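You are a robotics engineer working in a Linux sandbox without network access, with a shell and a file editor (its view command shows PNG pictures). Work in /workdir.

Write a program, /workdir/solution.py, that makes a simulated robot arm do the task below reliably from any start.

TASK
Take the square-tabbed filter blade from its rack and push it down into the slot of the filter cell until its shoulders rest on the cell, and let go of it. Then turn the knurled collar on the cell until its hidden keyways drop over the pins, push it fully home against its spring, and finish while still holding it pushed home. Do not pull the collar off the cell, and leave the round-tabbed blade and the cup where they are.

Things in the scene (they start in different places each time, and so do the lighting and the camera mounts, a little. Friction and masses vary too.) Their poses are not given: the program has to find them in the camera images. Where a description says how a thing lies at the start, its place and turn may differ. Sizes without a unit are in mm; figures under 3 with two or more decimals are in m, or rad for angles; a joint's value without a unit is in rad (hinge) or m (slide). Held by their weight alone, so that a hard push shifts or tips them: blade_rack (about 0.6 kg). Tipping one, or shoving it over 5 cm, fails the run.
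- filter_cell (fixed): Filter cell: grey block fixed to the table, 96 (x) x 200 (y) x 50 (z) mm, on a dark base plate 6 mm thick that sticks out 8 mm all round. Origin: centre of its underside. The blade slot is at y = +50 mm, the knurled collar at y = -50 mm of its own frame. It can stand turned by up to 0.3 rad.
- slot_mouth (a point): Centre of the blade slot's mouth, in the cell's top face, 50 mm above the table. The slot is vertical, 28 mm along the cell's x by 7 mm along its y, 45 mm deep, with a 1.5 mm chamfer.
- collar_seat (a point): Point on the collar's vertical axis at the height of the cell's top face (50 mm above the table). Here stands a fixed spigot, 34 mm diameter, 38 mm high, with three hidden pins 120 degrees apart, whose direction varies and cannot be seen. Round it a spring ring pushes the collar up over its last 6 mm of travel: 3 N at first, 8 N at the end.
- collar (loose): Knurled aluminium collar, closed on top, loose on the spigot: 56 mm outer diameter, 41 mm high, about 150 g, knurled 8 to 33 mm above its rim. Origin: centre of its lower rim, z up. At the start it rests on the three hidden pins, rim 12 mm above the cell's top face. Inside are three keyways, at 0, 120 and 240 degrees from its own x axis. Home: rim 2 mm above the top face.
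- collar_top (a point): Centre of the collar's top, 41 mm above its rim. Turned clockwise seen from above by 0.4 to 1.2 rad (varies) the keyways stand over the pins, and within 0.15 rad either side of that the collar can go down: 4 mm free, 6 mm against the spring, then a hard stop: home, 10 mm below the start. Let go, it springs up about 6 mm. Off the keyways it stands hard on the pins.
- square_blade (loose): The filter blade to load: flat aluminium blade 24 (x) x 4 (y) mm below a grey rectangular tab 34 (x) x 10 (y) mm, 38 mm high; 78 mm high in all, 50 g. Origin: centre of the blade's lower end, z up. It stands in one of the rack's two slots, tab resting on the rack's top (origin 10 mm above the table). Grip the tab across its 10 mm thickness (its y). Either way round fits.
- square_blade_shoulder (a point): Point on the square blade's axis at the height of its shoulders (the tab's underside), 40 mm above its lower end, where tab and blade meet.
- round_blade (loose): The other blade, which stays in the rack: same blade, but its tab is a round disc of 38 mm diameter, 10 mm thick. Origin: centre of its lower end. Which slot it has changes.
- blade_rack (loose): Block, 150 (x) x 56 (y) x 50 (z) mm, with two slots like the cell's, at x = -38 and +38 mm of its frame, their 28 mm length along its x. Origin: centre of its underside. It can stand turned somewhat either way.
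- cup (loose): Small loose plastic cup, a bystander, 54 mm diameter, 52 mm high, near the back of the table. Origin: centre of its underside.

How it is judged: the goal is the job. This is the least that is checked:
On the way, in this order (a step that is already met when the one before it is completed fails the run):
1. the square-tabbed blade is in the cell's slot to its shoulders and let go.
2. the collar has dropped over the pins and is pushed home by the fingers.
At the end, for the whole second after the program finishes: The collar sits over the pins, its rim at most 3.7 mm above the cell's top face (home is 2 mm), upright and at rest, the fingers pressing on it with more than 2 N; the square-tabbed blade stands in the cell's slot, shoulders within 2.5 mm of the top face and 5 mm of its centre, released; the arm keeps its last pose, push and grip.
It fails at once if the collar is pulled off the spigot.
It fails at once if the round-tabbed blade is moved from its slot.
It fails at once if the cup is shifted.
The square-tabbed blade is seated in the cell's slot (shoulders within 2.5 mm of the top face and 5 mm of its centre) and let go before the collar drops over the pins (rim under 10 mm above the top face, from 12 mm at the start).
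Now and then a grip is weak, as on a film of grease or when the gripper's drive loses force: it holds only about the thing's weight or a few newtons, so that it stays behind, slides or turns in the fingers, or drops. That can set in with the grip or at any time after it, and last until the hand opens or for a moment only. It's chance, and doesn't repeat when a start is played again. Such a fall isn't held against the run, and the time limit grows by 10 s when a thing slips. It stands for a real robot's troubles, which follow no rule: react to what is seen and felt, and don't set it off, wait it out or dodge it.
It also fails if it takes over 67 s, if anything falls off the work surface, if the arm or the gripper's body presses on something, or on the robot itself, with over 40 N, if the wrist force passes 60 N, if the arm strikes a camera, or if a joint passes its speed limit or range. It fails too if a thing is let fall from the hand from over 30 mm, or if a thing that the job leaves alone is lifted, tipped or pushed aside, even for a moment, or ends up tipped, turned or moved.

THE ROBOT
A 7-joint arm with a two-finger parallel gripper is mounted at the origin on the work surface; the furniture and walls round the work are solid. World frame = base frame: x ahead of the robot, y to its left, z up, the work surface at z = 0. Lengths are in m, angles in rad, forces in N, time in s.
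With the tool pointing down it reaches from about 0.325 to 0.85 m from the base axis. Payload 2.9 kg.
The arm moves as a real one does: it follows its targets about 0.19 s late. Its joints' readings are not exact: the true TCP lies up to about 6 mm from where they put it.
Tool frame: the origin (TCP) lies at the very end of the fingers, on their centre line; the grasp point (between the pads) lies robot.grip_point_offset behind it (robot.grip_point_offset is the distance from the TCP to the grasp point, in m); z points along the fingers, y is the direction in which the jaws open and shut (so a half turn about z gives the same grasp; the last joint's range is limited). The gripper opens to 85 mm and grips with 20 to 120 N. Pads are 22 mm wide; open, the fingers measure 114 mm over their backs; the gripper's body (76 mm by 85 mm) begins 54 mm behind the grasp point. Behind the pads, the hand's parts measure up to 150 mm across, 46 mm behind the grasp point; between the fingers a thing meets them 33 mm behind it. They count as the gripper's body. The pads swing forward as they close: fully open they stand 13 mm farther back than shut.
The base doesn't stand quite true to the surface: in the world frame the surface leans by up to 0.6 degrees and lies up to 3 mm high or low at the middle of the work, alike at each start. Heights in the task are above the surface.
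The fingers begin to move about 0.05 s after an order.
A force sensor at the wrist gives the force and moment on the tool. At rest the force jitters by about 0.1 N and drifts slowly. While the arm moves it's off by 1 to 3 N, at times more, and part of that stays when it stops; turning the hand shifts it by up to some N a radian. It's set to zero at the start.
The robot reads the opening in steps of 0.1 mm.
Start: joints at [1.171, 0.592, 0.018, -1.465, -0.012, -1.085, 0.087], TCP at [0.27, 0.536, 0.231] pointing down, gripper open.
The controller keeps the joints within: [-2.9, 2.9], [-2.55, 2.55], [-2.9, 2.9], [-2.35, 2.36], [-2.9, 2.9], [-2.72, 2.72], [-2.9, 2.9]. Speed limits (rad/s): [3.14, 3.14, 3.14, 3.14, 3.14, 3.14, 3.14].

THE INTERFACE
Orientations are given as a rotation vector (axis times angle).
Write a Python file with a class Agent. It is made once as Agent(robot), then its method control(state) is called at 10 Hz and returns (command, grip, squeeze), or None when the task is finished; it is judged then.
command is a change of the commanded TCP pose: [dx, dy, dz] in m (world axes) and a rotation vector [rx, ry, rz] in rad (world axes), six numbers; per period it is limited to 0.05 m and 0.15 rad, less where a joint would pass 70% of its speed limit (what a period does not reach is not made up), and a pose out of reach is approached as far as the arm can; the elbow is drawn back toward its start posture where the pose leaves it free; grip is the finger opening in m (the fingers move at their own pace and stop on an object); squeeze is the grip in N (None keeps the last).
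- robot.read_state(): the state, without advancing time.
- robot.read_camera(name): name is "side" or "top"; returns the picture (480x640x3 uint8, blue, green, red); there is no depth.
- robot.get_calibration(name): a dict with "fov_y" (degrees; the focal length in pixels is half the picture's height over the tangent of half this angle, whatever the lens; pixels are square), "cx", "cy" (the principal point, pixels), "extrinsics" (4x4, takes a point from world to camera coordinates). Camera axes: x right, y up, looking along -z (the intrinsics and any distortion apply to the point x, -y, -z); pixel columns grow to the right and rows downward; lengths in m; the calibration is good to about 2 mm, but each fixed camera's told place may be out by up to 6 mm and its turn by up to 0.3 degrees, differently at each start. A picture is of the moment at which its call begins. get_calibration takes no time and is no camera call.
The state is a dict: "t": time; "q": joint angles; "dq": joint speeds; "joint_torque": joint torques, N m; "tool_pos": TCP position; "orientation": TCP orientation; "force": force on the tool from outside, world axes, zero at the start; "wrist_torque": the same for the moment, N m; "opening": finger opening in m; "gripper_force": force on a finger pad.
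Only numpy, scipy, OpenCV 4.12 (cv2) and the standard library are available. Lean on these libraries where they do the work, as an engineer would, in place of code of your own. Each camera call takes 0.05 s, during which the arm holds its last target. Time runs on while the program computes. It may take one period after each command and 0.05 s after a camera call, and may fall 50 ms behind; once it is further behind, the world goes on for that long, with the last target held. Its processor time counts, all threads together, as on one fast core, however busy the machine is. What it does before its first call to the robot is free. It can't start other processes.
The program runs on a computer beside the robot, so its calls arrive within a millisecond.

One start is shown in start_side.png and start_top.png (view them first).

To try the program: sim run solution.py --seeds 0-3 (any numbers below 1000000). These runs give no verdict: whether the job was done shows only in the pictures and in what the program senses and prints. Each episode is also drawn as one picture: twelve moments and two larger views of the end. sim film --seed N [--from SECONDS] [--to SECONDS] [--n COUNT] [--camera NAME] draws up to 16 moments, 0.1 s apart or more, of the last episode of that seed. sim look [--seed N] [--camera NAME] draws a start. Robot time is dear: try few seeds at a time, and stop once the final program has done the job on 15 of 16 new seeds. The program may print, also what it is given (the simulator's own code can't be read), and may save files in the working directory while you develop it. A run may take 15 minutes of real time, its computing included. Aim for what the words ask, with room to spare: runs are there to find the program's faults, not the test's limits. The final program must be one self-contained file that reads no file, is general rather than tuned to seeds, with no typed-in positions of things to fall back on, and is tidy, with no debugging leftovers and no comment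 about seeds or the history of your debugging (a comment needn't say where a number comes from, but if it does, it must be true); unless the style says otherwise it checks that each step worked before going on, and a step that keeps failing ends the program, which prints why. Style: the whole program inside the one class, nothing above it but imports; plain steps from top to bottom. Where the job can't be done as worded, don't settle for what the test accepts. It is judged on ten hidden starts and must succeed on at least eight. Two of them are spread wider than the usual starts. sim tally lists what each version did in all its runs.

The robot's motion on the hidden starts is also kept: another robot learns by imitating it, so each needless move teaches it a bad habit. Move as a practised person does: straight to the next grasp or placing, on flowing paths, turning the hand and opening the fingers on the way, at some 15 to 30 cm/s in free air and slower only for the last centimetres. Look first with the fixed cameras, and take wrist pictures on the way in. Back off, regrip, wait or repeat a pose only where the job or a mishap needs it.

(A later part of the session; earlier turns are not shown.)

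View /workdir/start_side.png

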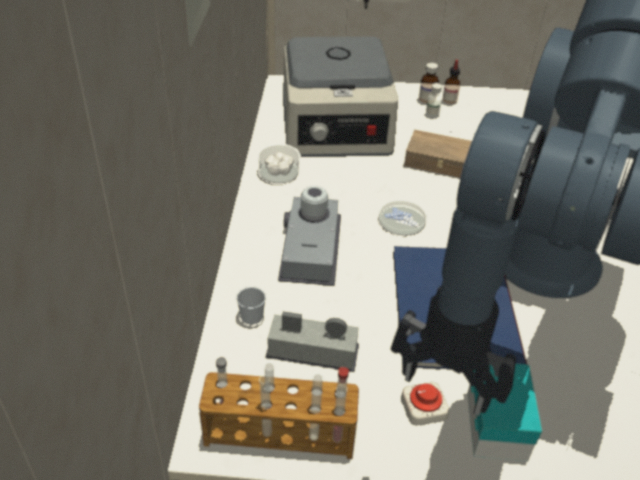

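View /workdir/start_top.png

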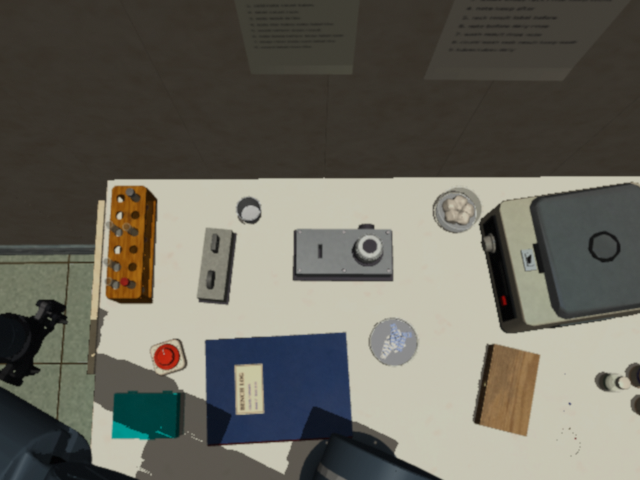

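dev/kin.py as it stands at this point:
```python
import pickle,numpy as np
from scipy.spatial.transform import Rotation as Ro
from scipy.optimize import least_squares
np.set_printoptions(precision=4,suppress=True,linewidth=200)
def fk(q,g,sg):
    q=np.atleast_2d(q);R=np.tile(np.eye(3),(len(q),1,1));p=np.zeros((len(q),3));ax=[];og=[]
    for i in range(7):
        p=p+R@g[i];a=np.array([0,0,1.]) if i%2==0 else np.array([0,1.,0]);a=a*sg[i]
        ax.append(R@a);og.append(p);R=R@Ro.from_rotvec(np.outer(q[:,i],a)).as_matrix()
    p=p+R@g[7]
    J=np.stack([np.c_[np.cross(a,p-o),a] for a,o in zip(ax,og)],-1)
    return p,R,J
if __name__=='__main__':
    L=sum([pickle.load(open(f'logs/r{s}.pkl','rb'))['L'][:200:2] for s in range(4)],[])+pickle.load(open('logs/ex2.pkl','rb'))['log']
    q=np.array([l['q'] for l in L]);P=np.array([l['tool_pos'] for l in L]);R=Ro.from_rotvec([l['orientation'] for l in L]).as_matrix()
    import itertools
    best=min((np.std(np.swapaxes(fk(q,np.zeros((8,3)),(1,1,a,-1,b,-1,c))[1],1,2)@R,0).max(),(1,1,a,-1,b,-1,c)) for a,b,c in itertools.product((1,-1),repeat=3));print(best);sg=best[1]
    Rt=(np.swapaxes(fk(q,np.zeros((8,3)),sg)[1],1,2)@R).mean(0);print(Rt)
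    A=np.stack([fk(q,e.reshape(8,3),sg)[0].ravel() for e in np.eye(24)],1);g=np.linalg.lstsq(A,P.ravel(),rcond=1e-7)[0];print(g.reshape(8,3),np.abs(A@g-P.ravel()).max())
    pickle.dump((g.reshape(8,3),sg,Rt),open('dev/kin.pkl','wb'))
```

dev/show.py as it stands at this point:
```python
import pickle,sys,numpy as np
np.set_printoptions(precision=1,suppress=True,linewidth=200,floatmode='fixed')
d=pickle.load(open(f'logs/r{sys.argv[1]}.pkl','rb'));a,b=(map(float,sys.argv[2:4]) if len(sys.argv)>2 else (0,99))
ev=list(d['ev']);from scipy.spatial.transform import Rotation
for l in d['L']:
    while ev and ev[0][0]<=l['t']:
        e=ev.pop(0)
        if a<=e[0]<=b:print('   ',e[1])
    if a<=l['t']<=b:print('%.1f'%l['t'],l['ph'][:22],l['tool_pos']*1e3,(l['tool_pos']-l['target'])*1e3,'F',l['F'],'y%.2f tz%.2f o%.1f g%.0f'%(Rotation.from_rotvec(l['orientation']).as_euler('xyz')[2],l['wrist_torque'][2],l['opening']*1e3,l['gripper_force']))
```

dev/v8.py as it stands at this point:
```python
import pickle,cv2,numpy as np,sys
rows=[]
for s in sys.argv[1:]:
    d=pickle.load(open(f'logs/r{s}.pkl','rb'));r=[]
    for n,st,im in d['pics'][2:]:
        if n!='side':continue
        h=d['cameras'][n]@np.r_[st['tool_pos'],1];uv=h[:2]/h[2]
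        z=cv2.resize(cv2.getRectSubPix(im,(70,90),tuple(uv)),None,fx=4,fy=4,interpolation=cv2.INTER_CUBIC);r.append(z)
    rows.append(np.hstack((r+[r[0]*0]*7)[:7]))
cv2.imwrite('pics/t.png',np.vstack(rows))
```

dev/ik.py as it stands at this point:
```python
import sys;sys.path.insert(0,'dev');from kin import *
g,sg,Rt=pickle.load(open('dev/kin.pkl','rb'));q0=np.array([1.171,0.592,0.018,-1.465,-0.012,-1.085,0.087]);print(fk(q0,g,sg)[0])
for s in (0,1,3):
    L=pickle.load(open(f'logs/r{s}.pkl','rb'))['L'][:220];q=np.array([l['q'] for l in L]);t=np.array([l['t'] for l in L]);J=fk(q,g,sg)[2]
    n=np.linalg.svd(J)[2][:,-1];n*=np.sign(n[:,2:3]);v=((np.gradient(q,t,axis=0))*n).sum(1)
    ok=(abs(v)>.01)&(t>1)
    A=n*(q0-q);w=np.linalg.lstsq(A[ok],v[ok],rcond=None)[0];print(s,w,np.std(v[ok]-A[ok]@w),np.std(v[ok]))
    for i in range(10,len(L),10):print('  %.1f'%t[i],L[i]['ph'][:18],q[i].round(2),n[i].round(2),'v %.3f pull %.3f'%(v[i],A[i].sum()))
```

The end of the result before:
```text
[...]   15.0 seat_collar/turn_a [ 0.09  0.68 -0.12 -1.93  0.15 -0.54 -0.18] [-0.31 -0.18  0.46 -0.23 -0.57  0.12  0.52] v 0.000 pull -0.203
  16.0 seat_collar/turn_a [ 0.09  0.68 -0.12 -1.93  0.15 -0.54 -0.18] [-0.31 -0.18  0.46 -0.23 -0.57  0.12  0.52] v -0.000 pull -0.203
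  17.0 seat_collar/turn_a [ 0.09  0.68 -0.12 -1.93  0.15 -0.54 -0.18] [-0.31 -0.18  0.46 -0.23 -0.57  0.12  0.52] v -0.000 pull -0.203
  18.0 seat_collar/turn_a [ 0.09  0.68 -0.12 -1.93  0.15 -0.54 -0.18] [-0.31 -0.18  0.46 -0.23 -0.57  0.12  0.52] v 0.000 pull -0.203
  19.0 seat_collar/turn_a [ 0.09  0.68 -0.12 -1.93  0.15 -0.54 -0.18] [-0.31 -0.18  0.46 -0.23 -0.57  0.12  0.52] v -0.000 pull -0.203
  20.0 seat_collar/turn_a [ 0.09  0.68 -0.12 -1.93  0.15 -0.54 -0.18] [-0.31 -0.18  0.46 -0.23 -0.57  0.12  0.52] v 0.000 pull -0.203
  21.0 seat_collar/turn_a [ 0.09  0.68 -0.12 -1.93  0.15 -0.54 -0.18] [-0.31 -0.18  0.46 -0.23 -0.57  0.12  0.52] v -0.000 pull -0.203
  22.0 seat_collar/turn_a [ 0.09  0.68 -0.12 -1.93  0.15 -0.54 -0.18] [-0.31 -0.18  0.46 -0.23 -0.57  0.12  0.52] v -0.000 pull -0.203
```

```bash
cd /workdir; cat > dev/ik2.py <<'E'
import sys;sys.path.insert(0,'dev');from kin import *
g,sg,Rt=pickle.load(open('dev/kin.pkl','rb'));q0=np.array([1.171,0.592,0.018,-1.465,-0.012,-1.085,0.087])
W=np.array([0,1,1,1,1,1,0.])
def ik(q,p,R,k=.05,it=4):
    for i in range(it):
        P,Rr,J=(a[0] for a in fk(q,g,sg));e=np.r_[p-P,Ro.from_matrix(R@(Rr@Rt).T).as_rotvec()];Ji=np.linalg.pinv(J)
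        q=q+Ji@e+(np.eye(7)-Ji@J)@(W*(q0-q))*(k if i==0 else 0)
    return q
def replay(L,k=.05):
    q=q0.copy();Q=[];off=fk(q0,g,sg)[0][0]-[.27,.536,.231]
    for l in L:
        q=ik(q,l['target']+off,Ro.from_euler('xyz',[np.pi,0,l['yaw']]).as_matrix(),k);Q.append(q)
    return np.array(Q)
if __name__=='__main__':
    import matplotlib;matplotlib.use('Agg');import matplotlib.pyplot as plt
E
python3 -c "import matplotlib" ; cat > dev/ik3.py <<'E'
import sys;sys.path.insert(0,'dev');from ik2 import *
np.set_printoptions(precision=1,suppress=True,linewidth=200,floatmode='fixed')
L=pickle.load(open('logs/r1.pkl','rb'))['L'][:-1];t=np.array([l['t'] for l in L]);q=np.array([l['q'] for l in L]);tau=np.array([l['joint_torque'] for l in L])
for k in (.04,.045,.05,.055,.06):
    Q=replay(L[:200],k);print(k,[np.median(abs(np.stack([np.interp(t[:200]-d,t[:200]+.1,Q[:,j]) for j in range(7)],1)-q[:200])).round(5) for d in (.15,.19,.23)])
Q=replay(L);Qd=np.stack([np.interp(t-.19,t+.1,Q[:,j]) for j in range(7)],1)
for i in list(range(30,54))+list(range(128,150))+list(range(150,176,6))+list(range(400,560,40)):print('%.1f'%t[i],(Qd[i]-q[i])*1e3,tau[i,:6],L[i]['F'])
E
python3 dev/ik3.py
```

```text
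0.04 [np.float64(0.00687), np.float64(0.00642), np.float64(0.00747)]
0.045 [np.float64(0.00482), np.float64(0.00421), np.float64(0.00559)]
0.05 [np.float64(0.00318), np.float64(0.00279), np.float64(0.00378)]
0.055 [np.float64(0.00402), np.float64(0.00317), np.float64(0.00356)]
0.06 [np.float64(0.00576), np.float64(0.00401), np.float64(0.00494)]
3.6 [-0.7 -0.9 -1.0 -0.2  3.1 -0.7 -4.3] [-22.7 -51.8   2.2   2.6  -7.3   7.1] [-7.0  0.3 -0.4]
3.7 [-0.6 -0.9 -1.1 -0.1  3.4 -0.1 -4.5] [-22.5 -55.5   2.1   2.6  -7.3   7.0] [-7.2  0.3 -0.3]
3.8 [-0.6 -0.6 -1.1 -0.1  3.7  0.3 -4.7] [-22.5 -56.3   2.2   2.4  -7.3   6.9] [-6.9  0.6 -0.1]
3.9 [-0.6 -0.1 -1.1 -0.1  3.9  0.6 -4.8] [-22.5 -56.1   2.2   2.2  -7.3   6.9] [-7.1  0.7 -0.2]
4.0 [-0.5  0.3 -1.2 -0.0  4.0  0.8 -4.9] [-22.5 -55.9   2.3   2.1  -7.3   6.8] [-7.3  0.5 -0.2]
4.1 [-0.5  0.7 -1.2  0.1  4.1  0.9 -5.0] [-22.6 -54.1   2.5   2.0  -7.2   6.9] [-7.1  0.5 -0.3]
4.2 [-0.4  0.5 -1.4  0.2  4.2  0.2 -5.0] [-22.7 -52.8   2.7   1.7  -7.2   6.9] [-7.0  0.4  0.1]
4.3 [-0.4  0.5 -1.5  0.3  4.3  0.1 -5.1] [-22.7 -51.2   2.7   1.8  -7.2   7.0] [-7.0  0.4 -0.1]
4.4 [-0.3  0.6 -1.6  0.4  4.4  0.0 -5.2] [-22.7 -48.8   2.8   1.7  -7.2   6.9] [-7.0  0.5  0.2]
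4.5 [-0.3  0.8 -1.7  0.4  4.5  0.1 -5.3] [-22.6 -48.5   2.8   1.8  -7.2   6.8] [0.0 0.0 0.0]
4.6 [-0.2  0.9 -1.7  0.4  4.6  0.8 -5.4] [-22.6 -54.2   2.8   1.8  -7.2   6.8] [ 0.4  0.0 -0.0]
4.7 [-0.3  0.3 -1.5 -0.3  4.8  1.1 -5.5] [-23.3 -62.1   3.5   0.2  -7.1   7.2] [-2.1  0.7 10.5]
4.8 [-0.6 -0.2 -1.3 -1.1  4.9  2.0 -5.5] [-24.2 -73.3   4.1  -1.2  -7.1   7.7] [-3.6  2.0 19.3]
4.9 [-0.9 -0.9 -1.0 -2.0  5.0  2.8 -5.6] [-25.1 -91.3   4.7  -2.3  -7.0   7.2] [-5.3  2.8 27.4]
5.0 [-1.1 -3.3 -0.9 -2.5  5.1  1.7 -5.7] [ -26.0 -110.9    5.1   -3.3   -7.0    6.0] [-7.2  3.3 35.1]
5.1 [-1.3 -5.7 -0.8 -3.0  5.1  0.6 -5.7] [ -26.8 -127.7    5.5   -4.2   -7.1    4.5] [-9.0  4.2 42.3]
5.2 [-1.2 -7.3 -1.0 -2.6  5.1 -1.6 -5.7] [ -26.1 -123.9    4.9   -3.0   -7.1    3.0] [-6.6  3.2 31.4]
5.3 [-0.8 -8.6 -1.6 -1.6  5.1 -4.1 -5.8] [ -24.5 -134.6    3.8   -1.3   -7.2    0.7] [-2.7  2.5 18.1]
5.4 [ -0.3 -10.0  -2.1  -0.2   5.1  -6.9  -5.9] [ -22.6 -153.0    2.5    2.0   -7.2   -4.9] [-0.3 -0.1 -1.2]
5.5 [  0.2 -10.2  -2.4   0.9   5.2  -7.5  -5.9] [ -21.2 -176.2    2.1    6.6   -7.3   -8.8] [ 0.4  0.2 -1.4]
5.6 [ 0.2 -5.0 -2.2  2.5  5.2 -0.7 -5.9] [ -22.0 -161.2    2.9   16.8   -7.4   -7.6] [ 0.7  0.6 -1.2]
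5.7 [-0.0  1.0 -2.1  5.2  5.4  1.2 -5.9] [ -23.1 -145.4    3.2   34.6   -7.3   -8.6] [ 1.7  0.8 -1.0]
5.8 [ 0.3  3.4 -2.1  7.1  5.2  2.5 -5.8] [ -22.3 -138.1    4.4   39.2   -7.4   -7.6] [-0.6  0.2 -0.8]
5.9 [ 0.3  4.4 -2.3  3.9  5.1  2.8 -5.6] [ -22.9 -131.0    4.4   35.5   -7.3   -7.2] [ 0.0  0.0 -0.3]
13.7 [  6.9   0.6 -10.7   9.8   6.1 -14.3   8.9] [ 18.5 -43.6 -27.9  25.1   3.0  -7.3] [3.5 4.0 0.7]
13.8 [  3.6   0.2  -5.7   6.6   1.8 -10.0   1.4] [  5.7 -40.8 -15.1  19.1  -0.3  -4.3] [3.4 4.0 1.2]
13.9 [ 0.8 -0.2 -1.0  3.5 -2.3 -6.0 -1.6] [ -9.5 -42.2   0.6  11.7  -5.2  -0.8] [3.6 4.0 1.0]
14.0 [-1.6 -0.2  2.1  1.5 -4.0 -2.6 -3.5] [-24.7 -43.6   4.4   4.9  -8.1   2.3] [1.6 0.0 1.6]
14.1 [-3.5 -0.3  0.7 -0.3  0.7  1.3 -5.1] [-26.3 -45.9   2.4  -2.9  -6.5   6.2] [-0.5 -0.1  1.6]
14.2 [-2.7 -0.0 -0.8 -1.2  2.4  2.6 -6.1] [-22.3 -48.1   2.4  -4.4  -6.8   7.6] [-0.0  0.7  2.8]
14.3 [-2.7  0.1 -1.6  0.3  3.8 -0.3 -7.7] [-23.0 -48.8   2.4  -2.5  -6.9   6.7] [0.2 0.8 3.4]
14.4 [-0.7  0.4 -2.1  0.5  5.4 -0.6 -7.4] [-23.8 -47.3   3.0  -3.3  -6.7   6.9] [-0.2  0.2  4.2]
14.5 [-0.1  1.2 -2.5  1.6  6.1 -0.9 -7.6] [-22.9 -53.1   2.6  -3.2  -6.9   6.8] [-0.4  0.9  4.5]
14.6 [-0.4  1.1 -2.5  1.3  6.9 -0.1 -8.7] [-23.6 -68.5   2.5  -4.0  -6.8   6.7] [0.5 1.1 5.1]
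14.7 [ 0.4 -1.9 -3.5  1.4  6.7 -2.4 -8.4] [-23.7 -71.7   3.2  -4.6  -6.8   6.9] [-0.5  2.4 12.2]
14.8 [ 0.0 -0.7 -2.9  0.7  7.3 -0.2 -8.9] [-25.1 -75.6   4.3  -6.0  -6.7   7.9] [-1.3  4.9 26.5]
14.9 [-0.3 -0.2 -2.3 -0.0  7.7  1.6 -9.2] [-25.9 -86.1   5.0  -7.3  -6.7   8.5] [-2.2  7.7 40.3]
15.0 [-0.8 -1.1 -2.0 -1.2  8.1  2.8 -9.9] [ -27.0 -101.0    5.8   -8.9   -6.7    8.9] [-2.4  9.6 51.2]
15.1 [ -0.7  -2.9  -2.2  -1.8   8.2   2.2 -10.0] [ -27.8 -104.2    6.5  -10.3   -6.6    9.2] [-2.4  9.9 57.5]
15.2 [ -0.3  -3.3  -2.5  -1.8   8.5   1.7 -10.1] [ -26.8 -100.3    6.1  -10.0   -6.5    9.7] [-0.4  7.4 48.1]
15.3 [ -0.2  -3.1  -2.6  -1.4   8.7   0.9 -10.2] [ -27.2 -100.9    6.2   -9.0   -6.6    8.3] [-1.9  8.0 50.2]
15.4 [ -0.0  -3.0  -2.7  -1.5   8.9   1.2 -10.3] [ -26.8 -101.3    6.1   -9.5   -6.6    8.4] [-1.6  8.3 50.2]
15.5 [ -0.1  -2.9  -2.9  -1.1   9.0   1.0 -10.5] [ -26.8 -101.3    6.1   -9.5   -6.6    8.5] [-1.7  8.4 50.1]
15.6 [ -0.0  -2.9  -3.0  -1.2   9.1   1.0 -10.6] [ -26.8 -101.1    6.1   -9.4   -6.6    8.4] [-1.8  8.1 50.1]
15.7 [  0.1  -2.9  -3.1  -1.1   9.3   1.0 -10.7] [ -26.8 -101.1    6.1   -9.4   -6.6    8.4] [-1.7  8.4 49.9]
15.8 [  0.1  -2.8  -3.2  -1.1   9.4   1.0 -10.8] [ -26.8 -101.0    6.1   -9.4   -6.6    8.4] [-1.8  8.3 49.9]
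15.9 [  0.2  -2.8  -3.2  -1.1   9.5   0.9 -10.9] [ -26.8 -101.0    6.2   -9.4   -6.5    8.4] [-1.7  8.3 50.0]
16.5 [  0.4  -2.7  -3.5  -0.9   9.8   0.9 -11.2] [ -26.7 -100.7    6.2   -9.4   -6.5    8.4] [-1.8  8.1 50.1]
17.1 [  0.4  -2.7  -3.5  -0.9   9.8   0.9 -11.2] [ -26.7 -100.5    6.3   -9.3   -6.5    8.4] [-1.9  8.2 50.0]
17.7 [  0.3  -2.8  -3.3  -1.0   9.6   1.0 -11.0] [ -26.7 -100.3    6.3   -9.3   -6.5    8.3] [-2.0  8.3 49.8]
18.3 [  0.1  -2.9  -3.0  -1.1   9.2   1.1 -10.6] [ -26.6 -100.2    6.3   -9.3   -6.5    8.3] [-1.9  8.2 50.1]
40.9 [-7.2  2.8  4.2  6.3 -0.6 -8.4 -2.8] [ -4.1 -79.7 -14.2  18.6   2.8 -11.0] [ 8.5 -9.9 -0.4]
44.9 [-7.1  2.8  4.1  6.4 -0.6 -8.4 -2.8] [ -4.3 -79.8 -14.1  18.6   2.7 -11.0] [ 8.6 -9.8 -0.7]
48.9 [-7.1  2.8  4.1  6.4 -0.5 -8.4 -2.9] [ -4.3 -79.7 -14.1  18.5   2.7 -11.0] [ 8.7 -9.7 -0.6]
52.9 [-7.1  2.8  4.1  6.4 -0.5 -8.4 -2.9] [ -4.3 -79.9 -14.1  18.5   2.7 -11.0] [ 8.5 -9.9 -0.5]
Traceback (most recent call last):
  File "<string>", line 1, in <module>
    import matplotlib
ModuleNotFoundError: No module named 'matplotlib'
```

```bash
cd /workdir; sim tally | tail -2; cat > dev/qs.py <<'E'
"""quasi-static arm: P servo, frozen integrator, Coulomb friction; collar contact"""
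import sys;sys.path.insert(0,'dev');from ik2 import *
class Arm:
    def __init__(s,q,sign,Kp,Fc,zs,kz=100e3,kl=8e3,gap=.0007):
        s.q=q.copy();s.hist=[q.copy()]*4;s.Kp=np.array(Kp,float);s.Fc=np.array(Fc,float);s.I=s.Fc*sign;s.c=fk(q,g,sg)[0][0];s.zs=zs;s.F=np.zeros(3);s.kz=kz;s.kl=kl;s.gap=gap
    def step(s,p,yaw):
        s.hist.append(ik(s.hist[-1],p,Ro.from_euler('xyz',[np.pi,0,yaw]).as_matrix(),it=2))
        P,R,J=(a[0] for a in fk(s.q,g,sg));q00=s.q.copy();J=J[:3];s.peak=0;y0=Ro.from_matrix(R@Rt).as_euler('xyz')[2]
        H=np.array(s.hist[-4:])
        for k in range(25):
            u=(k+1)/25+.1;i=int(u);qd=H[i]+(H[i+1]-H[i])*(u-i)
            p=P+J@(s.q-q00);d=p[:2]-s.c[:2];n=np.linalg.norm(d)+1e-12
            F=np.r_[-d/n*max(n-s.gap,0)*s.kl,s.zs(p[2],y0,s.kz)]
            t=s.Kp*(qd-s.q)+s.I+J.T@F;t=np.sign(t)*np.maximum(abs(t)-s.Fc,0)
            s.q=s.q+t/(s.Kp*3+2*s.kz*J[2]**2+2*s.kl*(J[0]**2+J[1]**2));s.peak=max(s.peak,np.linalg.norm(F))
        s.F=F;s.p=p;s.yaw=y0
def collar(pins,y_in):
    def f(z,yaw,kz):
        floor=pins-np.clip((y_in-yaw)/.12,0,1)**2*.002 if yaw>y_in-.12 else pins-.010
        return max(floor-z,0)*kz-1.5*(z<pins-.001)+(3+(pins-.004-z)*833 if z<pins-.004 else 0)
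    return f
def rep(seed,t0,t1,pins,y_in,x,show=False):
    L=pickle.load(open(f'logs/r{seed}.pkl','rb'))['L'];i0=next(i for i,l in enumerate(L) if l['t']>=t0)
    sign=np.sign(L[i0-2]['q']-L[i0-6]['q']);a=Arm(L[i0]['q'],sign,np.exp(x[:7]),[22,45,15,17,5.7,7,.9],collar(pins,y_in));off=L[i0]['tool_pos']-L[i0]['target'];off[2]=0;r=[]
    for l,m in zip(L[i0:],L[i0+1:]):
        if l['t']>t1:break
        a.step(l['target']+off,l['yaw']);r.append(np.r_[a.F-m['F'],(a.p-m['tool_pos'])*5e3,(a.q-m['q']).round(5)*0])
        if show:print('%.1f'%m['t'],a.F,m['F'],(a.p-m['tool_pos'])*1e3)
    return np.ravel(r)
if __name__=='__main__':
    np.set_printoptions(precision=1,suppress=True,linewidth=200,floatmode='fixed')
    x=np.log([4300,12000,2500,2700,800,880,200]);x0=x.copy()
    runs=[(0,13.15,17.7,.07003,-.55),(1,11.65,16.5,.07245,-.33)]
    r=least_squares(lambda x:np.r_[np.concatenate([rep(*a,x) for a in runs]),(x-x0)*10],x,diff_step=.005,loss='soft_l1',f_scale=5,max_nfev=12);print(np.exp(r.x))
    for a in runs:rep(*a,r.x,True);print()
E
python3 dev/show.py 1 11.2 12.1; OMP_NUM_THREADS=1 python3 dev/qs.py | awk 'NR==1||NR%2==0'
```

```text
version 5, dev/dbg.py: 3 runs, on seeds 1-3; peak wrist force 57 N, highest fall 17 mm, largest shift of a thing to be left alone 3 mm
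The program as it stands hasn't run.
11.3 seat_collar/close_on [ 459.8 -112.1   72.3] [0.4 0.1 1.1] F [0.0 0.0 0.0] y0.27 tz-0.01 o64.0 g0
11.4 seat_collar/close_on [ 460.2 -112.9   71.8] [ 0.9 -0.7  0.6] F [  1.4 -12.7   9.6] y0.27 tz-0.08 o58.3 g6
11.5 seat_collar/turn_and_p [ 461.0 -113.9   72.3] [ 0.1  0.9 -0.2] F [ -1.2 -15.6  16.9] y0.27 tz-0.08 o55.4 g28
11.6 seat_collar/turn_and_p [ 461.0 -113.9   72.4] [-0.0  0.8  0.0] F [  0.2 -13.1  13.6] y0.27 tz-0.06 o55.4 g28
11.7 seat_collar/turn_and_p [ 461.0 -113.9   72.4] [-0.0  0.7  0.0] F [  0.1 -12.1  13.6] y0.27 tz-0.05 o55.4 g28
11.8 seat_collar/turn_and_p [ 461.0 -114.0   72.3] [-0.2  0.4 -0.2] F [ 3.1 -7.3 16.8] y0.26 tz0.08 o55.4 g28
11.9 seat_collar/turn_and_p [ 461.0 -114.2   72.2] [ 0.0 -0.1 -0.8] F [-0.0  1.7 28.2] y0.24 tz0.07 o55.4 g29
12.0 seat_collar/turn_and_p [ 461.1 -115.2   72.2] [ 0.0 -0.2 -0.9] F [-0.8  3.6 29.0] y0.21 tz0.04 o55.4 g29
12.1 seat_collar/turn_and_p [ 461.4 -116.0   72.3] [ 0.1 -0.1 -0.6] F [-1.1  1.6 23.2] y0.17 tz0.04 o55.4 g29
[ 3981.3 11272.8  3740.8  8622.0   956.3  4587.6   255.9]
13.3 [-0.0  0.0 17.9] [ 0.2 -0.2  8.3] [-0.3 -0.1 -0.1]
13.5 [ 0.0 -0.0 41.8] [ 0.1  1.9 26.0] [-0.4  0.2 -0.2]
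13.7 [-1.4  2.5 69.5] [ 0.3  3.9 31.3] [ 1.2  0.0 -0.3]
13.9 [-0.9  3.8 55.6] [-3.3  3.2 29.5] [ 0.4  0.0 -0.1]
14.1 [ 0.3  2.3 38.3] [-0.2  1.2 18.3] [-0.1  0.3  0.1]
14.3 [ 1.0  1.5 24.3] [0.1 1.0 9.8] [0.1 0.4 0.4]
14.5 [2.6 0.8 0.0] [ 1.4  1.4 -1.0] [0.1 0.5 0.6]
14.7 [2.7 1.0 0.0] [ 1.6  1.1 -1.5] [0.2 0.4 0.2]
14.9 [2.2 1.1 0.0] [ 0.3 -0.1 -1.5] [ 0.4  0.1 -0.3]
15.1 [ 0.0 -0.0 -1.5] [ 1.1  1.3 -1.3] [ 0.5  1.5 -1.0]
15.3 [ 1.6 -6.0 -1.5] [ 0.4 -4.2 -0.5] [-0.0  0.4 -1.0]
15.5 [ 1.5 -6.0 -1.5] [-0.5 -5.4 -0.4] [-0.3  0.3 -1.2]
15.7 [ 1.3 -5.2  1.7] [-3.7 -5.3  0.3] [-0.9  0.2 -1.5]
15.9 [ 1.2 -4.6  2.5] [-2.5 -4.5 -0.2] [-0.8  0.1 -1.5]
16.1 [ 1.4 -4.0  3.3] [-3.3 -2.7  3.0] [-0.9  0.1 -1.4]
16.3 [ 1.5 -3.6  4.1] [-1.6  0.3  3.4] [-1.2  0.3 -0.9]
16.5 [ 1.6 -3.4  4.9] [0.2 1.3 4.1] [-1.5  1.0 -1.0]
16.7 [ 1.6 -3.3  5.7] [0.8 1.3 4.9] [-1.2  1.4 -1.1]
16.9 [ 1.4 -3.0 11.1] [1.2 0.7 6.1] [-0.5  1.7 -0.2]
17.1 [-0.0 -0.0 45.6] [-2.1  2.7 23.0] [ 0.1  1.4 -0.3]
17.3 [-0.0 -0.0 69.2] [-3.7  4.1 34.0] [ 0.4  0.8 -0.5]
17.5 [-0.0  0.0 88.3] [-4.9  5.3 43.2] [ 0.3  0.3 -0.6]
17.7 [ -0.2   0.6 108.3] [-5.7  6.3 51.2] [ 0.2 -0.0 -0.8]
11.8 [-0.0  0.0  5.1] [ 3.1 -7.3 16.8] [-0.0 -0.0  0.1]
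12.0 [-2.1  5.8  3.7] [-0.8  3.6 29.0] [ 0.3 -0.1  0.2]
12.2 [-0.6 12.9  0.0] [ 0.2  1.0 19.8] [-0.2  0.1  0.4]
12.4 [-2.9 19.4  4.5] [-1.7  4.4 28.6] [0.3 0.1 0.2]
12.6 [-3.2 22.8  8.5] [-1.2  6.7 27.7] [ 0.5 -0.0  0.2]
12.8 [-1.6 22.3  0.2] [-1.3  6.2 26.8] [0.4 0.2 0.3]
13.0 [-1.7 23.7  6.4] [-0.5  6.1 27.3] [0.5 0.3 0.3]
13.2 [-1.4 24.4  7.3] [-0.2  6.3 25.2] [0.5 0.4 0.5]
13.4 [-1.7 25.6 11.6] [ 1.0  5.0 16.0] [0.8 0.4 1.2]
13.6 [-0.9 25.2 -1.5] [ 3.1  2.3 -1.3] [1.4 0.3 2.4]
13.8 [-0.4 26.6 -1.5] [3.4 4.0 1.2] [1.4 0.2 1.9]
14.0 [-2.5 18.2 -1.5] [1.6 0.0 1.6] [1.7 1.1 0.7]
14.2 [-2.9 16.9  2.6] [-0.0  0.7  2.8] [1.2 0.0 0.6]
14.4 [-2.8 14.0  4.0] [-0.2  0.2  4.2] [1.2 0.5 1.1]
14.6 [-4.4 14.2  5.5] [0.5 1.1 5.1] [1.5 0.5 0.7]
14.8 [-0.4 13.8  6.4] [-1.3  4.9 26.5] [1.0 0.7 0.2]
15.0 [ 0.2 20.8 74.0] [-2.4  9.6 51.2] [ 0.9 -0.2 -0.4]
15.2 [ 3.2 17.2 48.8] [-0.4  7.4 48.1] [ 0.4  0.3 -0.2]
15.4 [ 3.4 16.9 50.5] [-1.6  8.3 50.2] [ 0.4  0.3 -0.2]
15.6 [ 3.3 17.1 50.2] [-1.8  8.1 50.1] [ 0.4  0.3 -0.2]
15.8 [ 3.3 16.9 50.2] [-1.8  8.3 49.9] [ 0.4  0.3 -0.2]
16.0 [ 3.4 16.9 50.3] [-1.7  8.4 50.0] [ 0.4  0.3 -0.2]
16.2 [ 3.4 16.8 50.4] [-1.6  8.4 49.9] [ 0.3  0.3 -0.2]
16.4 [ 3.4 16.8 50.6] [-1.7  8.3 49.9] [ 0.3  0.3 -0.2]
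16.6 [ 3.5 16.8 50.8] [-1.8  8.3 49.8] [ 0.3  0.3 -0.2]
```

```bash
cd /workdir; python3 dev/show.py 1 6.4 11.3 | cut -c1-140; python3 dev/show.py 2 3.8 11.5 | awk 'NR%2==0||/sight/'| cut -c1-140; python3 dev/v8.py 1 2 3
```

View /workdir/pics/t.png

```text
6.4 carry_blade/glide [534.0 135.8 161.4] [43.8 64.1 -0.5] F [1.2 0.9 0.0] y-0.11 tz-0.04 o9.6 g27
6.5 carry_blade/glide [519.8 113.0 164.8] [45.1 64.7  4.6] F [ 0.5 -0.2 -0.2] y-0.05 tz-0.04 o9.6 g27
6.6 carry_blade/glide [504.7  89.7 166.1] [43.4 61.8  8.8] F [ 0.5  0.2 -0.7] y0.01 tz-0.04 o9.6 g27
    sight side at [490.  66. 166.]: [-0.95 -0.35] 0.49
6.7 carry_blade/glide [489.7  66.4 165.8] [39.4 55.2 12.5] F [-0.3 -1.1  0.2] y0.07 tz-0.03 o9.6 g27
6.9 carry_blade/glide [469.5  36.2 163.5] [27.9 38.1 15.2] F [-0.3 -1.2 -0.4] y0.14 tz-0.03 o9.6 g27
7.0 carry_blade/glide [461.1  22.7 161.0] [25.5 33.8 18.7] F [-0.5  0.5 -0.1] y0.18 tz-0.02 o9.6 g27
7.1 carry_blade/glide [451.6   8.4 156.8] [19.1 24.1 21.3] F [-0.2  0.2  0.3] y0.22 tz-0.02 o9.6 g27
7.2 carry_blade/glide [444.1  -3.0 151.7] [12.0 13.3 19.6] F [-0.7 -0.2 -0.7] y0.25 tz-0.02 o9.6 g27
    sight side at [441. -10. 147.]: [1.05 0.95] 0.34
7.3 insert_blade/glide [440.6  -9.9 147.5] [ 8.5  6.5 21.4] F [-0.3 -1.1 -0.9] y0.27 tz-0.02 o9.6 g27
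7.5 insert_blade/glide [435.7 -14.5 137.5] [ 3.6  1.9 17.4] F [-0.3 -0.1 -0.4] y0.27 tz-0.01 o9.6 g27
7.6 insert_blade/glide [434.6 -15.4 132.3] [ 2.6  1.1 18.2] F [-0.1 -0.0 -0.2] y0.27 tz-0.02 o9.6 g27
7.7 insert_blade/glide [433.5 -16.3 125.9] [ 1.6  0.3 16.6] F [ 0.1 -0.6 -0.2] y0.27 tz-0.02 o9.6 g27
7.8 insert_blade/glide [432.5 -17.0 119.1] [ 0.6 -0.4 13.4] F [-0.1 -0.5 -0.3] y0.26 tz-0.03 o9.6 g27
7.9 insert_blade/glide [432.0 -17.7 113.2] [ 0.1 -1.0  9.8] F [ 0.1  0.1 -0.8] y0.26 tz-0.02 o9.6 g27
8.0 insert_blade/glide [431.8 -18.3 108.7] [-0.1 -1.6  6.6] F [ 0.0 -0.1 -0.4] y0.26 tz-0.02 o9.6 g27
8.1 insert_blade/glide [431.7 -19.0 105.6] [-0.1 -2.3  4.0] F [ 0.0 -0.2 -0.4] y0.26 tz-0.02 o9.6 g27
    sight side at [432. -18. 104.]: [0.25 0.25] 0.48
8.2 insert_blade/descend [431.8 -18.4 103.6] [-0.0 -1.7  2.9] F [0.0 0.0 0.0] y0.26 tz-0.03 o9.6 g27
8.3 insert_blade/descend [431.6 -17.5 102.2] [-0.3 -0.8  2.2] F [-0.3 -0.2  0.1] y0.26 tz-0.02 o9.6 g27
8.4 insert_blade/descend [431.4 -17.1 101.6] [-0.5 -0.4  2.5] F [-0.2  0.1  0.2] y0.26 tz-0.01 o9.6 g27
8.5 insert_blade/descend [431.0 -17.0 100.8] [-0.9 -0.3  2.4] F [-0.4 -0.1  0.3] y0.26 tz-0.01 o9.6 g27
8.6 insert_blade/descend [430.5 -17.0  99.7] [-1.4 -0.3  2.2] F [-0.5  0.0  0.2] y0.27 tz-0.02 o9.6 g27
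8.7 insert_blade/descend [430.0 -17.0  98.7] [-1.8 -0.3  2.0] F [-0.1 -0.2 -0.0] y0.27 tz-0.01 o9.6 g27
8.8 insert_blade/descend [429.6 -17.0  97.8] [-2.3 -0.3  1.8] F [-0.3 -0.1  0.3] y0.27 tz-0.03 o9.6 g27
8.9 insert_blade [429.5 -17.1  97.1] [ 0.1 -0.0 -0.5] F [-1.4  0.8  8.5] y0.27 tz-0.01 o9.6 g28
9.0 seat_collar/glide [428.9 -17.1  96.2] [-0.5 -0.1 -8.9] F [-0.3 -0.3  0.2] y0.27 tz-0.01 o15.5 g0
9.1 seat_collar/glide [428.9 -17.2  96.4] [ -0.5  -0.2 -20.7] F [-0.0 -0.0  1.0] y0.27 tz-0.02 o30.4 g0
9.2 seat_collar/glide [428.3 -17.9  96.8] [ -1.1  -0.9 -40.9] F [-0.5 -0.1 -0.4] y0.26 tz-0.00 o35.0 g0
9.3 seat_collar/glide [427.7 -17.7 104.3] [ -4.9   9.6 -49.9] F [-0.5 -0.2 -0.3] y0.26 tz-0.02 o35.0 g0
9.4 seat_collar/glide [428.2 -16.9 120.1] [-11.8  34.4 -36.9] F [-0.5  0.5  0.6] y0.26 tz-0.02 o40.9 g0
9.5 seat_collar/glide [431.1 -18.7 138.2] [-16.1  55.7 -13.2] F [-1.7  0.7  0.8] y0.26 tz-0.01 o55.6 g0
9.6 seat_collar/glide [438.0 -29.9 151.0] [-14.7  62.3   8.3] F [-0.7  0.6  1.8] y0.27 tz-0.02 o69.9 g0
9.7 seat_collar/glide [445.5 -51.1 155.2] [-11.2  53.6  23.0] F [-0.0  0.2  1.2] y0.27 tz-0.01 o75.0 g0
9.8 seat_collar/glide [451.7 -74.1 153.5] [-6.9 37.1 32.0] F [ 0.7 -0.8  1.6] y0.26 tz-0.01 o75.0 g0
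    sight side at [452. -91. 145.]: [ 0.65 -0.25] 0.42
9.9 seat_collar/glide [452.3 -90.9 144.9] [-6.7 21.2 29.7] F [ 0.4 -0.6  0.8] y0.26 tz-0.01 o75.0 g0
10.1 seat_collar/glide [ 455.9 -105.1  128.8] [-3.2  7.1 22.6] F [ 0.8 -0.9  0.2] y0.26 tz-0.02 o75.0 g0
10.2 seat_collar/glide [ 457.4 -108.8  121.3] [-1.7  3.4 23.6] F [-0.3 -0.0  1.1] y0.26 tz-0.02 o75.0 g0
10.3 seat_collar/glide [ 460.3 -111.1  114.5] [ 1.1  1.1 23.9] F [ 0.3 -0.6  0.9] y0.27 tz-0.02 o75.0 g0
10.4 seat_collar/glide [ 463.3 -112.6  106.8] [ 4.0 -0.4 21.9] F [ 0.0 -0.3  0.7] y0.27 tz-0.02 o75.0 g0
10.5 seat_collar/glide [ 464.5 -113.7   98.8] [ 5.3 -1.5 18.3] F [ 0.9 -0.4  0.9] y0.27 tz-0.02 o75.0 g0
10.6 seat_collar/glide [ 461.7 -113.3   90.7] [ 2.4 -1.1 13.4] F [-0.2  0.1  0.2] y0.27 tz-0.03 o75.0 g0
10.7 seat_collar/glide [ 460.4 -112.9   84.8] [ 1.1 -0.7  9.5] F [-0.6 -0.5  0.5] y0.27 tz-0.01 o75.0 g0
10.8 seat_collar/glide [ 460.1 -112.8   80.6] [ 0.8 -0.6  6.4] F [-0.2  0.4  0.3] y0.27 tz-0.02 o75.0 g0
10.9 seat_collar/glide [ 459.9 -112.6   77.7] [ 0.6 -0.4  4.5] F [-0.1 -0.2  0.5] y0.27 tz-0.02 o75.0 g0
11.0 seat_collar/glide [ 459.8 -112.5   75.8] [ 0.5 -0.3  3.7] F [-0.2 -0.1  0.6] y0.27 tz-0.02 o69.3 g0
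11.1 seat_collar/glide [ 459.8 -112.4   74.6] [ 0.5 -0.2  3.4] F [-0.5 -0.0  0.9] y0.27 tz-0.02 o64.0 g0
11.2 seat_collar [ 459.8 -112.2   73.5] [ 0.5 -0.0  2.3] F [-0.2 -0.1  0.6] y0.27 tz-0.02 o64.0 g0
11.3 seat_collar/close_on [ 459.8 -112.1   72.3] [0.4 0.1 1.1] F [0.0 0.0 0.0] y0.27 tz-0.01 o64.0 g0
4.0 take_blade/glide [454.4 313.1  57.4] [ 0.2 -0.0  3.4] F [-1.4 -1.1  0.3] y0.18 tz-0.03 o18.0 g0
4.2 take_blade/close_on [454.3 313.0  55.1] [ 0.1 -0.2  1.1] F [0.0 0.0 0.0] y0.18 tz-0.02 o18.0 g0
4.4 take_blade/glide [454.4 313.0  54.4] [ 0.2 -0.2 -0.8] F [-1.2  0.4  7.8] y0.18 tz-0.03 o9.6 g28
4.6 take_blade/glide [454.4 313.0  54.3] [ 0.2 -0.2 -3.3] F [-3.3  1.4 18.8] y0.18 tz-0.03 o9.6 g29
4.8 take_blade/glide [454.4 313.0  54.2] [ 0.2 -0.2 -5.8] F [-5.6  1.7 27.8] y0.18 tz-0.05 o9.6 g31
5.0 take_blade/glide [454.5 313.0  54.3] [  0.3  -0.2 -17.1] F [-2.7  1.1 13.4] y0.18 tz-0.03 o9.6 g29
5.2 take_blade/glide [453.6 312.1  60.2] [ -0.6  -1.0 -34.4] F [ 0.1  0.8 -1.7] y0.18 tz-0.02 o9.6 g27
5.4 take_blade/glide [451.5 310.6  82.8] [ -2.7  -2.6 -37.7] F [ 1.3  1.4 -1.5] y0.18 tz-0.03 o9.6 g27
    sight side at [453. 312. 111.]: [-0.85  0.65] 0.54
5.7 carry_blade/glide [454.4 313.4 126.1] [ -8.1  31.5 -21.9] F [0.9 0.1 0.2] y0.18 tz-0.02 o9.6 g27
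5.9 carry_blade/glide [459.7 298.2 142.2] [-16.6  68.3 -14.1] F [-0.8 -0.0 -0.4] y0.15 tz-0.02 o9.6 g27
6.1 carry_blade/glide [477.1 251.1 156.9] [-13.5  75.2  -2.7] F [ 0.2  0.2 -0.4] y0.08 tz-0.03 o9.6 g27
6.3 carry_blade/glide [491.2 197.4 162.3] [-13.8  75.6   2.7] F [ 0.2  0.5 -0.7] y0.01 tz-0.03 o9.6 g27
6.5 carry_blade/glide [505.2 142.9 163.6] [-14.1  74.7   7.6] F [ 1.1 -0.6 -1.3] y-0.07 tz-0.02 o9.6 g27
    sight side at [512. 115. 164.]: [ 0.05 -0.45] 0.53
6.6 carry_blade/glide [511.6 115.5 164.1] [-13.6  69.9  11.2] F [ 0.1 -0.8 -0.7] y-0.10 tz-0.02 o9.6 g27
6.9 carry_blade/glide [521.5  59.4 162.2] [-12.5  46.6  17.7] F [0.8 0.5 0.5] y-0.18 tz-0.02 o9.6 g27
7.1 carry_blade/glide [528.8  20.9 155.5] [-9.1 22.8 24.4] F [ 0.9 -0.1 -0.8] y-0.23 tz-0.03 o9.6 g27
    sight side at [530.   5. 151.]: [-0.45 -0.05] 0.50
7.2 insert_blade/glide [530.2   5.4 151.0] [-7.6  7.2 26.0] F [-0.1 -1.0 -0.2] y-0.25 tz-0.02 o9.6 g27
7.4 insert_blade/glide [538.0  -2.4 131.5] [ 0.3 -0.6 18.5] F [ 0.1 -0.5 -0.8] y-0.25 tz-0.02 o9.6 g27
7.6 insert_blade/glide [542.1  -1.2 120.3] [ 4.5  0.6 16.2] F [ 0.6 -0.1 -0.3] y-0.24 tz-0.02 o9.6 g27
7.8 insert_blade/glide [538.3  -1.1 107.9] [0.8 0.6 7.9] F [-0.1 -0.2 -0.7] y-0.24 tz-0.02 o9.6 g27
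    sight side at [538.  -1. 102.]: [-0.15 -0.15] 0.51
8.2 insert_blade/descend [537.7  -1.4 100.2] [0.2 0.3 2.5] F [-0.1 -0.3 -0.1] y-0.25 tz-0.01 o9.6 g27
8.4 insert_blade/descend [537.7  -1.7  98.8] [0.3 0.1 2.7] F [-0.2 -0.0 -0.1] y-0.25 tz-0.04 o9.6 g27
8.6 insert_blade/descend [537.6  -1.9  97.0] [ 0.1 -0.1  2.5] F [ 0.1 -0.2 -0.4] y-0.25 tz-0.03 o9.6 g27
8.8 insert_blade/descend [537.5  -1.9  95.4] [ 0.1 -0.2  2.5] F [ 0.0 -0.3 -0.0] y-0.24 tz-0.04 o9.6 g27
9.0 insert_blade/descend [537.6  -1.9  93.8] [ 0.1 -0.1  2.5] F [0.3 0.0 0.1] y-0.24 tz-0.03 o9.6 g27
9.2 insert_blade/descend [537.6  -1.9  92.2] [ 0.1 -0.1  4.0] F [ 0.2  0.4 -0.1] y-0.24 tz-0.03 o9.6 g27
9.4 insert_blade/descend [537.7  -1.9  90.1] [ 0.3 -0.1 10.6] F [0.1 0.4 0.3] y-0.24 tz-0.03 o9.6 g27
9.6 insert_blade/descend [537.7  -1.9  83.2] [ 0.3 -0.1 13.8] F [0.3 0.1 0.0] y-0.24 tz-0.02 o9.6 g27
9.8 insert_blade/descend [537.4  -1.8  73.1] [-0.1 -0.1 11.3] F [ 0.2  0.6 -0.0] y-0.24 tz-0.03 o9.6 g27
10.0 insert_blade/descend [537.3  -1.8  64.4] [-0.1 -0.1  5.6] F [0.5 0.8 0.2] y-0.24 tz-0.03 o9.6 g27
10.2 insert_blade/descend [537.5  -1.9  60.1] [-0.0 -0.1  2.8] F [0.4 1.5 0.1] y-0.24 tz-0.03 o9.6 g27
10.4 insert_blade/descend [537.7  -1.9  58.3] [ 0.2 -0.2  2.3] F [0.1 1.3 0.2] y-0.24 tz-0.03 o9.6 g27
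10.6 insert_blade/descend [537.6  -1.9  56.9] [ 0.1 -0.2  2.1] F [0.5 1.3 0.0] y-0.24 tz-0.03 o9.6 g27
10.8 insert_blade/descend [537.6  -1.9  55.6] [ 0.1 -0.2  2.0] F [0.5 1.5 0.2] y-0.24 tz-0.02 o9.6 g27
11.0 seat_collar/glide [537.6  -2.2  54.7] [-0.1 -0.4 -7.1] F [ 0.4 -0.1  0.6] y-0.24 tz-0.03 o15.6 g0
11.2 seat_collar/glide [537.3  -2.7  54.4] [ -0.3  -0.8 -33.6] F [-0.3 -0.2  0.1] y-0.25 tz-0.03 o35.0 g0
11.4 seat_collar/glide [531.6  -2.5  71.0] [ -3.8   8.6 -44.1] F [-0.7 -0.9 -0.2] y-0.25 tz-0.03 o35.0 g0
```

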